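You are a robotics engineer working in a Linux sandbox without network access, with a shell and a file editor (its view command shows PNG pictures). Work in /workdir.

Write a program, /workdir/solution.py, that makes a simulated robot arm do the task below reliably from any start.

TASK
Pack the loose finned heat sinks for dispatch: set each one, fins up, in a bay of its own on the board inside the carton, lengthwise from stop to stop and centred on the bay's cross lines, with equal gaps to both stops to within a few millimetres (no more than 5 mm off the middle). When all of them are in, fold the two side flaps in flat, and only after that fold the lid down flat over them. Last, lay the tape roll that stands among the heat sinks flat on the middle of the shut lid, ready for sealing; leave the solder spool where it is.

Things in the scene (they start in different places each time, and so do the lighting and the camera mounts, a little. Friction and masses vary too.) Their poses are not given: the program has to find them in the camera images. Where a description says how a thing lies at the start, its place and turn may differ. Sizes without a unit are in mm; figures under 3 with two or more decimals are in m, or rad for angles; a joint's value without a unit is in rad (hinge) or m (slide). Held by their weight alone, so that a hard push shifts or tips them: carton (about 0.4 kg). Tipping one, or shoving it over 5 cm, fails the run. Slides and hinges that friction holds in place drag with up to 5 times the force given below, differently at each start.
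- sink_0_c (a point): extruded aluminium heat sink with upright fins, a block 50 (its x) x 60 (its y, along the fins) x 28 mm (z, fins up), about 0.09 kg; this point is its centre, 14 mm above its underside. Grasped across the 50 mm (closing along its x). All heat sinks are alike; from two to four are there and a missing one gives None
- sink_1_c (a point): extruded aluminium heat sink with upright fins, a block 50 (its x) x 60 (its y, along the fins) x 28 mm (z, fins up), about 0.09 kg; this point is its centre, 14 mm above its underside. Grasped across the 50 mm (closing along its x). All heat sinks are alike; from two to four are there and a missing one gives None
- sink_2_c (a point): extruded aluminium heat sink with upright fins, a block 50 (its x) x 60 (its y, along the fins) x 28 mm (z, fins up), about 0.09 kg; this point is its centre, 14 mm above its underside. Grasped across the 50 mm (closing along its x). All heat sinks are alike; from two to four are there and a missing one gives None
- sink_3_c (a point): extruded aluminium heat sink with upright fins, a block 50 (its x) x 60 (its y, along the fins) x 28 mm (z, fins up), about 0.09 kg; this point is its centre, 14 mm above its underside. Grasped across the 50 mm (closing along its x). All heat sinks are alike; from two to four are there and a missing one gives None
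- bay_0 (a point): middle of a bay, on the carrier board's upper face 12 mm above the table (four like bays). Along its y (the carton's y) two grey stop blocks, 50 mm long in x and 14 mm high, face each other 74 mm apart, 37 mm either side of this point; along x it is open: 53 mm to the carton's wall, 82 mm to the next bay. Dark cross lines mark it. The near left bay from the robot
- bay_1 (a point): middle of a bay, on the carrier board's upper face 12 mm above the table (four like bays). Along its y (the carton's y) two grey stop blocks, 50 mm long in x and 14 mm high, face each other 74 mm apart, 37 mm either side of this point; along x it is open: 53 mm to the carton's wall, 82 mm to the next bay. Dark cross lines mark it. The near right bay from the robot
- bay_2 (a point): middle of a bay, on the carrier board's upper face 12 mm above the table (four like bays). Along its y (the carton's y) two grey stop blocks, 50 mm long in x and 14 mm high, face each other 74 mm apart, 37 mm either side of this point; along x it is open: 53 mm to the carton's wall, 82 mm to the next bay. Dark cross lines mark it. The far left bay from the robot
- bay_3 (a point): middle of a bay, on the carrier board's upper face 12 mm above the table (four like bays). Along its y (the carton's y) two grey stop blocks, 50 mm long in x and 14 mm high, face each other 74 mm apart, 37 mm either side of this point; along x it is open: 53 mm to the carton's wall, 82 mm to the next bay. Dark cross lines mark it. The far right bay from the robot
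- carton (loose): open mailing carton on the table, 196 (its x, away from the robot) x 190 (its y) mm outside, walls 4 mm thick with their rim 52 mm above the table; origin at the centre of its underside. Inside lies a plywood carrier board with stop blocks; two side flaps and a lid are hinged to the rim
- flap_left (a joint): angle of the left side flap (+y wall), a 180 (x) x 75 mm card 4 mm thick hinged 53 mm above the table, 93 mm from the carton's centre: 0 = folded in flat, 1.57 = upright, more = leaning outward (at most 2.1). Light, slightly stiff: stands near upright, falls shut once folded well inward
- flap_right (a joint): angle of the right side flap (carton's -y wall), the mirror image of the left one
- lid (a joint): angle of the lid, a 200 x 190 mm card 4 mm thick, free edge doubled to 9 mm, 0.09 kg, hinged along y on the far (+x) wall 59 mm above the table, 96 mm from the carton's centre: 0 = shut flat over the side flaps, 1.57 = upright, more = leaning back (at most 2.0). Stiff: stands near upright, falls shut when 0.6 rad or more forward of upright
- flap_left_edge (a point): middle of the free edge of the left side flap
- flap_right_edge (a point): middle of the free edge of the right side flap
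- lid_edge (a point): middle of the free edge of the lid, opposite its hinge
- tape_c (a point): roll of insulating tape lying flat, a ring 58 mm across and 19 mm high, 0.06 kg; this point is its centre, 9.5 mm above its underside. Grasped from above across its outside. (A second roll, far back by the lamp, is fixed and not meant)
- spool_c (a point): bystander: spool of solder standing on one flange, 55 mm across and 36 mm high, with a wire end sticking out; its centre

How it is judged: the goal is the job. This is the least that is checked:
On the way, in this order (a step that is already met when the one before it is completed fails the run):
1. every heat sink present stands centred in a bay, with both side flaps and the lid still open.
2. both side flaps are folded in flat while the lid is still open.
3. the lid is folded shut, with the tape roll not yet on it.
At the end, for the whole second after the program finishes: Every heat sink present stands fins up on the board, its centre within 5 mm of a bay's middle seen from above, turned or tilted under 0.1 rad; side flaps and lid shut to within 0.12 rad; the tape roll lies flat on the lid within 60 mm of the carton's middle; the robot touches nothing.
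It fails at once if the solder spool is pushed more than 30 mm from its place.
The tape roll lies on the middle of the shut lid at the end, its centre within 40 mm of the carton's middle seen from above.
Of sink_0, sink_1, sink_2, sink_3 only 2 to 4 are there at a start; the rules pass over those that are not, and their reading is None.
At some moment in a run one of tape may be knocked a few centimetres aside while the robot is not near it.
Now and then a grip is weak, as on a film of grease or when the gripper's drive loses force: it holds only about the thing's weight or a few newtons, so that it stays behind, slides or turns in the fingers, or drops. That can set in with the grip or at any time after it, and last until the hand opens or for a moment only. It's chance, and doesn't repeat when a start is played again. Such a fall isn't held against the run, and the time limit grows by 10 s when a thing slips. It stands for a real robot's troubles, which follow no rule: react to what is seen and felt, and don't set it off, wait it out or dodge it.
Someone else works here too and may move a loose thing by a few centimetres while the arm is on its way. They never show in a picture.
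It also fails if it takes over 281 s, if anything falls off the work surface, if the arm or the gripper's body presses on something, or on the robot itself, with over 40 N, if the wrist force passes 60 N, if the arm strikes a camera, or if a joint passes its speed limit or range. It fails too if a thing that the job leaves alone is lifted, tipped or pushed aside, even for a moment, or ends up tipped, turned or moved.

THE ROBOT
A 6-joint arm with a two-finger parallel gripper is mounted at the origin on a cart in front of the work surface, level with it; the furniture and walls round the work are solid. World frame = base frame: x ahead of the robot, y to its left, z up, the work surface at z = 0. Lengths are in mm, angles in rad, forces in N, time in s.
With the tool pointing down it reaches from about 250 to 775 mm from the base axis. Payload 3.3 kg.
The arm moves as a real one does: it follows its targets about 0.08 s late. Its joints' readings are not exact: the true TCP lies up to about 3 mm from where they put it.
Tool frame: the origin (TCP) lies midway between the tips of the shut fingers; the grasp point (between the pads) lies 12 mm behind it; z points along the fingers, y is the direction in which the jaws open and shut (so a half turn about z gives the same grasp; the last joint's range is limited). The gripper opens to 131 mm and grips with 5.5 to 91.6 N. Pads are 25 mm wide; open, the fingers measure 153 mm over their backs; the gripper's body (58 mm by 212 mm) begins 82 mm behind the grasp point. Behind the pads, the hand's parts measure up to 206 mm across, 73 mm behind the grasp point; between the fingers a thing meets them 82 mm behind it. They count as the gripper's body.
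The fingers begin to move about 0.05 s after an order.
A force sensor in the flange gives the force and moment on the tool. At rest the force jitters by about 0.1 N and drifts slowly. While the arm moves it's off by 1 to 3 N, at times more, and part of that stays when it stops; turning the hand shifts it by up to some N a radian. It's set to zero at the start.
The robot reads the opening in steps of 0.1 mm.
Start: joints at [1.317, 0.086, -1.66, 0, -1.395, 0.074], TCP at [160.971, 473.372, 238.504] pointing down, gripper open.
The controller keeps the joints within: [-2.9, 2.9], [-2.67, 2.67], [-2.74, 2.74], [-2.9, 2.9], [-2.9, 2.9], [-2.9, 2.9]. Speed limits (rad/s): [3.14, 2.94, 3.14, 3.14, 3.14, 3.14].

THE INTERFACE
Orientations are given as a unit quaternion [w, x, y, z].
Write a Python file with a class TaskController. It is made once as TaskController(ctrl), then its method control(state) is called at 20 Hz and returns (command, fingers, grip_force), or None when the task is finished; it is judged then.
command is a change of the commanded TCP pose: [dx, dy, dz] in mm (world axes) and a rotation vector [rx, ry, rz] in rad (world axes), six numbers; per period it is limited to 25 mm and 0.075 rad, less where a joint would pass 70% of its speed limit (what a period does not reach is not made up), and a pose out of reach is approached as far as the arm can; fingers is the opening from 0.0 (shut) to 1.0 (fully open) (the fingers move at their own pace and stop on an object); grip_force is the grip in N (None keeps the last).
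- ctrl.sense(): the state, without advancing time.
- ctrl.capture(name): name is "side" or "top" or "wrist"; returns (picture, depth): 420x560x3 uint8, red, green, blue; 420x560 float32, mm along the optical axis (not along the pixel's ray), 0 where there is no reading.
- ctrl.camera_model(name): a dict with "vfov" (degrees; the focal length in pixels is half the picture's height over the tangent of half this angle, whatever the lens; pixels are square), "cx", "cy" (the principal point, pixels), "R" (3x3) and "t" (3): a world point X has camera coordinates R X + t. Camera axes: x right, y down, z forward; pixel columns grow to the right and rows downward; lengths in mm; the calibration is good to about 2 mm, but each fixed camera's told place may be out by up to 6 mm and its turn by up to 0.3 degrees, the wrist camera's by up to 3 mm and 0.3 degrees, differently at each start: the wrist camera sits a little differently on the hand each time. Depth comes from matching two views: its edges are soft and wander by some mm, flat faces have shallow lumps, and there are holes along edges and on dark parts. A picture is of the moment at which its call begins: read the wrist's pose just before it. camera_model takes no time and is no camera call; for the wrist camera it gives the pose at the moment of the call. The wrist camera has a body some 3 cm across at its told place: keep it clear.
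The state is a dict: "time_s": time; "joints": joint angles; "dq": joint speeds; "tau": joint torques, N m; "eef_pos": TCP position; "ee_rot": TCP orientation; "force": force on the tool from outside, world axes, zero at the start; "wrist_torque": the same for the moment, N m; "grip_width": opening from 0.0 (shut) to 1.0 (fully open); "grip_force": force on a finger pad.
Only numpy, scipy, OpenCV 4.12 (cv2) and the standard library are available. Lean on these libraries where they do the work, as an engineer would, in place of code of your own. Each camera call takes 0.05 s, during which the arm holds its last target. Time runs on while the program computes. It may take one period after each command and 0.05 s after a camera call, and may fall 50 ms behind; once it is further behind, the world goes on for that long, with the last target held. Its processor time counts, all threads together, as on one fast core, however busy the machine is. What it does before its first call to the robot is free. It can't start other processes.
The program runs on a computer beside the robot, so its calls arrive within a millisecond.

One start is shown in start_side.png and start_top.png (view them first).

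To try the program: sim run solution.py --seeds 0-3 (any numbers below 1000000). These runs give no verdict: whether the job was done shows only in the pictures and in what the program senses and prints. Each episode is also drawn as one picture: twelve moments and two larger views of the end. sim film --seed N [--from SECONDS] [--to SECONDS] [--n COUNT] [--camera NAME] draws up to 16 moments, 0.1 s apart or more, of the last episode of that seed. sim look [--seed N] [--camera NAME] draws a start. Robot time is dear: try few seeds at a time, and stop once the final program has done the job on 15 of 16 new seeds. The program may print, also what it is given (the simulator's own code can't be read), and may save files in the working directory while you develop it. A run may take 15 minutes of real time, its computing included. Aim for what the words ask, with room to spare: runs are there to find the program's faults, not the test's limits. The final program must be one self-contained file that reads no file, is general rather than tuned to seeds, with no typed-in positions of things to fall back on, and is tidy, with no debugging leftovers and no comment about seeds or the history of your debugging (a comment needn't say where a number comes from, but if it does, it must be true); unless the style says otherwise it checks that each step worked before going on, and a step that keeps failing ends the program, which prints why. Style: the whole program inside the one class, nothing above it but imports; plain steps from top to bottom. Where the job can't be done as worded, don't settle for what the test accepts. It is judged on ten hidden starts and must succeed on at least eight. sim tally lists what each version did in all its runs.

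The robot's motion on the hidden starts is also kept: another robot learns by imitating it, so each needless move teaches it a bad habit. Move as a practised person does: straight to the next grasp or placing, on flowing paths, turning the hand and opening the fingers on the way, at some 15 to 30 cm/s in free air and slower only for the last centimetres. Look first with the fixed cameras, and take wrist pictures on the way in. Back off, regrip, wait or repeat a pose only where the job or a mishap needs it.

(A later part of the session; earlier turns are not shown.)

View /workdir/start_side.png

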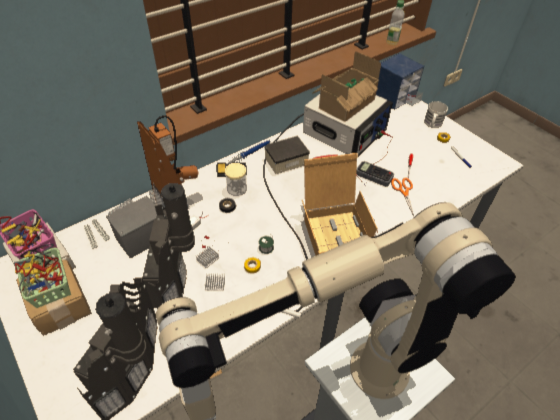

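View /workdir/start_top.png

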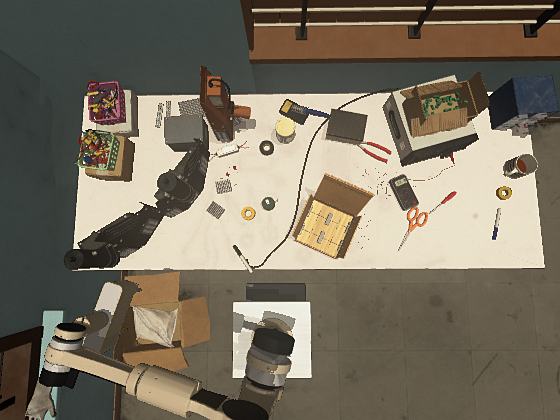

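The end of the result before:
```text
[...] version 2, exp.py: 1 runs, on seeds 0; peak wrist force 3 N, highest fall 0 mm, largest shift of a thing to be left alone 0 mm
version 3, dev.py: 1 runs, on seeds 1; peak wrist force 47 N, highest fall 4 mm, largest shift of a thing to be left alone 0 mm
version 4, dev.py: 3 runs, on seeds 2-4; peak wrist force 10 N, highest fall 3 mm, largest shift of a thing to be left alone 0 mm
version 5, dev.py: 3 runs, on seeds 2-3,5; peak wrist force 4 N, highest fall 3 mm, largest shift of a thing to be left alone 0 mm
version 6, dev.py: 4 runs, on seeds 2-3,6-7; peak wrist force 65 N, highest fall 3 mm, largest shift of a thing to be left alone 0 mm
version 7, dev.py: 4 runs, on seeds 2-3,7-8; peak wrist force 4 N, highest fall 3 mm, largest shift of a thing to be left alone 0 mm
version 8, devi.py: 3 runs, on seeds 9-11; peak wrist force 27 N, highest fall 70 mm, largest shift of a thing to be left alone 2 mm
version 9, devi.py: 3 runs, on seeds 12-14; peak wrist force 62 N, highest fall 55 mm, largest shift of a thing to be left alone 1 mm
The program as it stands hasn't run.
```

```bash
cd /workdir && cat -n solution.py | sed -n 279,376p
```

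```bash
cd /workdir && cat -n solution.py | sed -n 896,1000p; cat off.py show.py rp4.py; ls runs; for r in r018 r019 r020; do echo $r; grep -E "MISHAP|survey" runs/$r/log.txt; tail -8 runs/$r/log.txt; done
```

```text
   279	            if (self.wrist_allows(pose) and np.hypot(*(obstacles[:, :2] - spot).T).min() > 60
   280	                    and self.clearance([pose, square], obstacles).min() > 15):
   281	                break
   282	        else:
   283	            raise self.Failure("there is no free spot to regrip a hemmed-in heat sink")
   284	        yield from self.follow(self.plan_route(self.above(pose, 60)))
   285	        yield from self.lower(self.above(pose, 30), pose)
   286	        yield from self.release()
   287	        self.sinks.append(self.thing("heat sink", [*spot, 0], square[3], seen_close=True))
   288	        yield from self.move(self.above(pose, 70), self.MEDIUM)
   289	
   290	    def search(self, found, what):
   291	        """Look for a dropped thing with both cameras, from a few places round the carton."""
   292	        for viewpoint in (None, [-10, 190, 210], [-20, 60, 230], [-60, -90, 230]):
   293	            if viewpoint:
   294	                self.opening = self.FULL_OPENING
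   295	                yield from self.follow(self.plan_route(self.carton_pose(viewpoint)))
   296	                yield from self.settle()
   297	                self.look()
   298	            if not found():
   299	                view = self.top_view()
   300	                self.add_sinks(self.find_sinks(view))
   301	                self.tape = self.tape or self.find_tape(view)
   302	            if found():
   303	                return
   304	        raise self.Failure(f"{what} is lost, or does not lie flat and free")
   305	
   306	    def recover(self, mishap):
   307	        """Count a mishap, lift the hand clear and see how things lie now."""
   308	        print(f"{self.state['time_s']:.1f} s: {mishap}")
   309	        self.mishaps += 1
   310	        if self.mishaps > self.MAX_MISHAPS:
   311	            raise self.Failure(f"too many mishaps, the last one: {mishap}")
   312	        if self.held_width:
   313	            yield from self.release()
   314	        self.rest_force = None
   315	        self.opening = max(self.opening, self.SINK_WIDTH + self.JAW_PLAY)
   316	        height = self.OVER_FLAPS if self.over_carton(self.goal) else 110
   317	        yield from self.move(self.at_height(max(height, self.goal[2])), self.MEDIUM)
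   318	        yield from self.settle()
   319	        self.look()
   320	
   321	    def fold_flaps(self):
   322	        """Sweep each side flap inward with the fingers' edges, from outside."""
   323	        flaps = ["right flap", "left flap"]
   324	        if self.to_carton(self.goal)[1] > 0:
   325	            flaps.reverse()
   326	        for _ in range(3):
   327	            for flap in flaps:
   328	                yield from self.sweep(flap, sideways=-20, half_thickness=13)
   329	            yield from self.move(self.carton_pose([-15, 35, 190]))
   330	            self.measure_cards(self.picture("wrist"))
   331	            flaps = [flap for flap in flaps if self.angles[flap] > 0.1]
   332	            if not flaps:
   333	                return
   334	            self.refine_carton(self.picture("wrist"))
   335	        raise self.Failure(f"the {flaps[0]} does not stay folded")
   336	
   337	    def fold_lid(self):
   338	        """Draw the lid forward from behind and follow it down, as a stiff hinge may hold it."""
   339	        self.opening = 0.0
   340	        for _ in range(3):
   341	            yield from self.sweep("lid", sideways=20, half_thickness=12)
   342	            self.tape = self.find_tape(self.top_view(frames=1)) or self.tape
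   343	            onward = self.tape.position[:2] - self.goal[:2] if self.tape else np.array([0, 1])
   344	            yield from self.move(self.goal + [*125 * onward / np.hypot(*onward), 65, 0, 0, 0])
   345	            self.measure_cards(self.picture("wrist"), ["lid"])
   346	            if not self.lid_shut():
   347	                yield from self.settle()
   348	                self.measure_cards(self.picture("wrist"), ["lid"])
   349	            if self.lid_shut():
   350	                return
   351	        raise self.Failure("the lid does not shut")
   352	
   353	    def sweep(self, card, sideways, half_thickness):
   354	        """Reach over a card's free edge and bring the fingertips in on an arc about its hinge."""
   355	        outward, hinge, hinge_height, length, _ = self.CARDS[card]
   356	        angle, radius = self.angles[card], length - 24
   357	
   358	        def pose(out, height):
   359	            spot = (hinge + out) * np.array(outward) + sideways * np.abs(outward[::-1])
   360	            return self.carton_pose([*spot, hinge_height + height])
   361	
   362	        edge_out, edge_height = -length * np.cos(angle), length * np.sin(angle)
   363	        behind = max(edge_out, -radius * np.cos(angle)) + half_thickness + 18
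   364	        over = edge_height + 24
   365	        now = (self.to_carton(self.goal) @ outward - hinge, self.goal[2] - hinge_height)
   366	        if now[1] < over - 5:
   367	            yield from self.move(pose(max(now[0], edge_out - half_thickness - 35), over))
   368	        yield from self.move(pose(behind, over))
   369	        yield from self.move(pose(behind, radius * np.sin(angle) + 3), self.MEDIUM)
   370	        for step in np.linspace(min(angle, 1.4), min(angle, 28 / radius), 6):
   371	            out, height = half_thickness - radius * np.cos(step), radius * np.sin(step) + 4
   372	            yield from self.move(pose(out, height), self.FAST if card == "lid" else self.MEDIUM)
   373	
   374	        # Smooth it flat towards its free edge, stopping short of pressing on it.
   375	        flat = 4 + 0.028 * radius
   376	        self.rest_force = self.state["force"][2]
```

```text
   896	    def map_bench(self, view):
   897	        """Note what stands taller than a heat sink, the carton aside, and where the table is bare."""
   898	        x, y = self.to_carton(view.points)
   899	        carton = (abs(y) < 145) & (x > -115) & (x < 200)
   900	        height = view.points[..., 2]
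   901	        tall = (height > 26) & ~carton & (view.radius < self.REACH + 130)
   902	        points = np.vstack([view.points[patch] for patch in self.blobs(tall, 25)] + [np.empty((0, 3))])
   903	        points = self.thin_out(points, 12)
   904	        self.tall_points, self.low_points = points[points[:, 2] > 62], points[points[:, 2] <= 62]
   905	        table = cv2.blur((abs(height) < 20).astype(np.float32), (3, 3)) > 0.5
   906	        grey = cv2.cvtColor(view.colour, cv2.COLOR_RGB2GRAY)
   907	        dark = grey < 0.3 * np.median(grey[table])
   908	        bare = cv2.erode((table & ~dark).astype(np.uint8), np.ones((21, 21))) > 0
   909	        self.bare_points = view.points[bare & (abs(height) < 20)][::3, :2]
   910	
   911	    def bare_table(self, spot):
   912	        return np.hypot(*(self.bare_points - spot).T).min(initial=np.inf) < 8
   913	
   914	    def find_sinks(self, view):
   915	        """Heat sinks on the bench: low, grey, finely striped rectangles."""
   916	        cell, half = 4.0, 13
   917	        x, y = np.meshgrid(np.arange(200, self.REACH + 40, cell),
   918	                           np.arange(-self.REACH, self.REACH, cell), indexing="ij")
   919	        grid = np.dstack([x, y, np.full_like(x, self.SINK_HEIGHT / 2)])
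   920	        pixels = self.project(view, grid)
   921	
   922	        def from_above(image):
   923	            return cv2.remap(image.astype(np.float32), pixels, None, cv2.INTER_LINEAR)
   924	
   925	        height = from_above(np.nan_to_num(view.points[..., 2]))
   926	        channels = np.array(cv2.split(view.colour))
   927	        brightest, dimmest = channels.max(axis=0), channels.min(axis=0)
   928	        table = np.median(brightest[view.in_reach & (abs(view.points[..., 2]) < 5)])
   929	        grey = (dimmest > 0.6 * brightest) & (cv2.blur(brightest, (3, 3)) > 0.25 * table)
   930	        stripes = from_above(np.minimum(self.thin_dark_lines(view.colour, 3)[0] / 0.15, 1) * grey)
   931	        grey = from_above(grey & (abs(view.points[..., 2] - 10) < 20))
   932	        evidence = np.clip(height / 12, -0.3, 1) + stripes
   933	
   934	        yaws = np.arange(18) * np.pi / 18
   935	        u, v = np.mgrid[-half:half + 1, -half:half + 1] * cell
   936	        inside, contrast = [], []
   937	        for c, s in self.direction(yaws).T:
   938	            outside = np.maximum(abs(c * u + s * v) - self.SINK_LENGTH / 2,
   939	                                 abs(c * v - s * u) - self.SINK_WIDTH / 2)
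   940	            body = np.clip(0.5 - outside / cell, 0, 1)
   941	            border = np.clip(2.5 - outside / cell, 0, 1) - body
   942	            inside.append(body / body.sum())
   943	            contrast.append(fftconvolve(evidence, np.float32(inside[-1] - border / border.sum()), "same"))
   944	        score = np.max(contrast, axis=0)
   945	        peaks = (score == cv2.dilate(score, np.ones((15, 15)))) & (score > 0.4)
   946	        peaks &= (np.hypot(x, y) < self.REACH) & (abs(self.to_carton(grid)).max(axis=0) > 115)
   947	
   948	        sinks = []
   949	        for row, column in np.argwhere(peaks[half:-half, half:-half]) + half:
   950	            best = np.argmax([layer[row, column] for layer in contrast])
   951	            window = np.s_[row - half:row + half + 1, column - half:column + half + 1]
   952	            mean_height, filled, striped, greyness = (np.sum(image[window] * inside[best])
   953	                                                      for image in (height, height > 4, stripes, grey))
   954	            if 5 < mean_height < 24 and filled > 0.7 and striped > 0.15 and greyness > 0.7:
   955	                yaw = self.heading_from_fins(view, pixels[row, column], yaws[best])
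   956	                sinks.append(self.thing("heat sink", [x[row, column], y[row, column], 0], yaw))
   957	        return sinks
   958	
   959	    def heading_from_fins(self, view, pixel, outline_yaw):
   960	        """The fins repeat along a heat sink's long side; its outline settles what aliasing leaves open."""
   961	        column, row = np.rint(pixel).astype(int)
   962	        rows, columns = np.mgrid[row - 7:row + 8, column - 7:column + 8]
   963	        grey = np.log(view.colour[rows, columns].sum(axis=-1) + 1.0)
   964	        ripple = (grey - cv2.blur(grey, (3, 3))) * (np.hypot(rows - row, columns - column) < 6.5)
   965	        rays = np.dstack([columns - view.centre[0], rows - view.centre[1], 0 * grey + view.focal]) @ view.frame
   966	        spots = rays[..., :2] / rays[..., 2:] * (0.8 * self.SINK_HEIGHT - view.origin[2])
   967	        yaws = np.arange(72) * np.pi / 72
   968	        waves = np.exp(2j * np.pi / self.FIN_PITCH * spots.reshape(-1, 2) @ self.direction(yaws))
   969	        return yaws[np.argmax(abs(ripple.ravel() @ waves) * (2.5 + np.cos(4 * (yaws - outline_yaw))))]
   970	
   971	    def add_sinks(self, found):
   972	        """Take up those heat sinks from the top camera that are not known yet."""
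   973	        for sink in found:
   974	            if all(np.hypot(*(sink.position - known.position)[:2]) > 55 for known in self.sinks):
   975	                self.sinks.append(sink)
   976	        self.sink_count = max(self.sink_count, len(self.sinks))
   977	
   978	    def find_tape(self, view):
   979	        """The yellow ring of the right size within reach."""
   980	        floor = self.floor(view.points)
   981	        height = view.points[..., 2] - floor
   982	        yellow = self.is_yellow(view.colour) & view.in_reach & (height < 35) & ((floor == 0) | (height > 8))
   983	        for patch in self.blobs(yellow, 50):
   984	            centre, _, length, width = self.fit_rectangle(view.points[patch])
   985	            if 42 < width and length < 72 and np.median(height[patch]) > 7:
   986	                return self.thing("tape roll", [*centre, np.median(floor[patch])])
   987	        return None
   988	
   989	    # ------------------------------------------------------------------ the wrist camera
   990	
   991	    def floor(self, points):
   992	        """The height of what a loose thing would stand on; NaN along the carton's walls."""
   993	        x, y = abs(self.to_carton(points))
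   994	        if self.lid_shut():
   995	            beside = np.where((x < 101) & (y < 98), np.nan, 0.0)
   996	            return np.where((x < 145) & (y < 140) & (points[..., 2] > self.RIM), self.LID_TOP, beside)
   997	        stop = (abs(x - 41) < 28) & (abs(y - 45) > 34)
   998	        inner = np.where((x < 89) & (y < 86), np.where(stop, self.STOP_TOP, self.BOARD_TOP), np.nan)
   999	        return np.where((x < 105) & (y < 102), inner, 0.0)
  1000	
import pickle,numpy as np,cv2,time,sys
from solution import TaskController as T
from viz import hcol
np.set_printoptions(precision=2,suppress=True,linewidth=160)
class Fake:
    def __init__(s,d): s.d=d
    def sense(s): return s.d['state']
    def camera_model(s,n): return s.d[n][2]
    def capture(s,n): return s.d[n][0],s.d[n][1].copy()
def make(d):
    c=T(Fake(d)); c.state=d['state']; t=time.process_time(); c.start(); t1=time.process_time(); c.survey(); print('cpu',t1-t,time.process_time()-t1); return c
if __name__=='__main__':
  for k in range(7,-1,-1):
    c=make(pickle.load(open('data/s%02d.pkl'%k,'rb')))
    print(k,'off %.1f'%c.camera_offset,c.carton,{a:round(float(b),2) for a,b in c.angles.items()},'tape',c.tape.position,len(c.tall_points),len(c.bare_points))
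    for s in c.sinks:
        t=time.process_time();g=c.choose_grasp(s);t1=time.process_time(); r=c.plan_route(c.above(g.pose,110),s); print('   ',s.position,round(s.yaw,2),g.pose,g.width,round(float(g.room),1),g.direct,len(r),'%.3f %.3f'%(t1-t,time.process_time()-t1))
  for k in range(2,9):
    d=pickle.load(open('ex/e%02d.pkl'%k,'rb')); c.ctrl.d=d; c.state=d['state']
    t=time.process_time(); S=c.look(); print(k,'%.3f'%(time.process_time()-t),[(s.name,s.position,round(s.yaw,2)) for s in S],c.carton,c.carton_level,{a:round(float(b),2) for a,b in c.angles.items()})
import sys,glob
from viz import *
r=sys.argv[1]; out=[]
for t in sys.argv[2:]:
    fs=sorted(glob.glob('runs/%s/*.pkl'%r)); f=min(fs,key=lambda f:abs(float(f.split('/')[-1].split('_')[0])-float(t)))
    d=pickle.load(open(f,'rb')); n=f.split('_')[1]; p,z,m=d[n]
    im=np.hstack([p[...,::-1],hcol(cloud(z,m)[...,2],z,-10,70)])[:340].copy(); cv2.putText(im,f[5:],(5,335),0,.5,(255,255,255)); out.append(im)
if len(out)%2: out.append(out[0]*0)
im=np.vstack([np.hstack(out[i:i+2]) for i in range(0,len(out),2)])
cv2.imwrite('pics/a.png',cv2.resize(im,None,fx=.85,fy=.85,interpolation=3))
import sys,glob
from off import *
class F2(Fake):
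    def __init__(s,fs): s.q=[pickle.load(open(f,'rb')) for f in fs]; s.i=0
    def sense(s): return s.q[s.i]['state']
    def camera_model(s,n): return s.q[s.i][n][2]
    def capture(s,n): d=s.q[s.i]; s.i+=1; return d[n][0],d[n][1].copy()
for r in sorted(glob.glob('runs/*')):
    fs=sorted(glob.glob(r+'/*.pkl')); c=T(F2(fs[:4])); c.state=c.ctrl.sense(); c.start(); c.survey()
    print(r,c.carton,'%.2f'%c.angles['lid'],len(c.sinks),c.tape.position,end=' | ')
    for f in [f for f in fs[4:] if 'top' in f]:
        c.ctrl=F2([f]); c.__dict__.update(c.ctrl.q[0]['model']); v=c.top_view(1); t=c.find_tape(v); print(t and t.position.round(),len(c.find_sinks(v)),end=';')
    print()
for f in ('runs/r016/034.00_wrist_26.pkl',glob.glob('runs/r017/042.89*')[0],glob.glob('runs/r013/051.32*')[0]):
    c.ctrl=F2([f]); c.__dict__.update(c.ctrl.q[0]['model']); print(c.look())
r000
r001
r002
r003
r004
r005
r006
r007
r008
r009
r010
r011
r012
r013
r014
r015
r016
r017
r018
r019
r020
r018
0.00 survey [ 416.16 -309.63   -0.4 ] {'left flap': 2.1, 'right flap': np.float64(1.9209701317632843), 'lid': np.float64(1.744706917099896)} [(array([464.,  89.,   0.]), np.float64(3.05)), (array([552.,  21.,   0.]), np.float64(0.22)), (array([636., 157.,   0.]), np.float64(2.31)), (array([712.,  77.,   0.]), np.float64(0.48))] [529.75 190.56   0.  ] 1.0880013
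6.33 MISHAP the load slipped out of the fingers
10.88 MISHAP the load slipped out of the fingers
24.88 MISHAP the hand met something on its way down
26.98 MISHAP there is no room for the hand at the heat sink
28.83 MISHAP there is no room for the hand at the heat sink
30.68 MISHAP there is no room for the hand at the heat sink
32.53 MISHAP there is no room for the hand at the heat sink
34.43 MISHAP there is no room for the hand at the heat sink
36.33 MISHAP there is no room for the hand at the heat sink
38.23 MISHAP there is no room for the hand at the heat sink
40.08 MISHAP there is no room for the hand at the heat sink
41.93 MISHAP there is no room for the hand at the heat sink
43.88 MISHAP there is no room for the hand at the heat sink
43.03 route [array([ 435.86, -273.36,  142.88,   -1.86,    0.36,    0.  ])] 0.008
43.48 cards [1.76 1.93 1.73]
43.48 carton True [ 415.34 -312.4 ] -0.406 2.6
43.48 look [ 444.29 -273.44  143.58] [('h', array([ 435.16, -368.99,   14.56]), 1.15, (41.0, -45.0), array([ 40.55, -44.17])), ('h', array([ 475.62, -285.74,   14.58]), 1.28, None, array([44.86, 48.29]))]
43.88 cards [1.76 1.93 1.73]
43.88 carton True [ 415.16 -312.89] -0.407 2.5
43.88 look [ 455.13 -280.45   88.55] [('h', array([ 434.9 , -369.51,   14.5 ]), 1.15, (41.0, -45.0), array([ 40.55, -44.17])), ('h', array([ 475.57, -286.16,   14.38]), 1.3, None, array([44.9 , 48.46]))]
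43.88 MISHAP there is no room for the hand at the heat sink
r019
0.00 survey [ 438.86 -223.55   -0.21] {'left flap': np.float64(1.8734709828960638), 'right flap': np.float64(1.8918462984919087), 'lid': np.float64(1.7995281473890596)} [(array([400., 237.,   0.]), np.float64(1.88)), (array([492., -15.,   0.]), np.float64(2.79)), (array([624.,  65.,   0.]), np.float64(0.92)), (array([624., 157.,   0.]), np.float64(2.75))] [525.18 246.03   0.  ] 2.04702
6.71 MISHAP the load slipped out of the fingers
13.41 MISHAP the hand met something on its way down
15.56 MISHAP there is no room for the hand at the heat sink
23.01 MISHAP the heat sink does not stand centred in its bay
35.31 MISHAP the hand met something on its way down
40.26 MISHAP the hand met something on its way down
44.06 route [array([ 479.34, -195.89,  175.  ,   -1.78,    0.32,    0.  ])] 0.012
44.11 cards [2.05 1.82 1.83]
44.11 carton True [ 431.98 -231.68] -0.205 -0.3
44.11 hold namespace(centre=array([ 2.27,  0.  , -4.27]), pitch=np.float64(-0.0), roll=np.float64(-0.3593617823675751))
44.11 route [array([ 483.22, -194.07,  175.  ,   -1.78,    0.34,    0.  ])] 0.008
44.66 cards [2.05 1.82 1.83]
44.66 carton True [ 431.95 -231.64] -0.205 -0.2
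44.66 hold namespace(centre=array([ 2.18,  0.  , -4.04]), pitch=np.float64(-0.0), roll=np.float64(-0.3461708645309911))
r020
0.00 survey [ 491.3  -242.75   -0.37] {'left flap': np.float64(1.8527335469264692), 'right flap': np.float64(1.8001402925426178), 'lid': np.float64(1.7952600522752757)} [(array([476.,  81.,   0.]), np.float64(1.66)), (array([524., 177.,   0.]), np.float64(0.31)), (array([668.,  -7.,   0.]), np.float64(1.7)), (array([676.,  97.,   0.]), np.float64(1.4))] [332.14 334.41   0.  ] 2.9816475
3.79 MISHAP the heat sink is not where it was seen
8.84 MISHAP the load slipped out of the fingers
15.04 MISHAP the hand met something on its way down
18.79 picked namespace(pose=array([ 504.83, -298.8 ,   54.22,   -1.98,    0.36,    0.  ]), height=15.6, width=50.0, direct=True, cost=np.float64(2.006219937069403), room=np.float64(13.419476509094238))
18.79 route [array([ 503.97, -300.55,  175.  ,   -1.96,    0.34,    0.  ])] 0.008
18.84 carton True [ 484.8 -244.2] -0.386 1.4
18.84 hold namespace(centre=array([ 1.35,  0.  , -2.55]), pitch=np.float64(-0.0), roll=np.float64(-0.3685087568741551))
18.84 route [array([ 507.19, -300.4 ,  175.  ,   -1.96,    0.38,    0.  ])] 0.008
19.39 cards [1.94 1.72 1.8 ]
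19.39 carton True [ 484.88 -243.84] -0.387 1.5
19.39 hold namespace(centre=array([ 1.44,  0.  , -2.42]), pitch=np.float64(-0.0), roll=np.float64(-0.3683592054704358))
```

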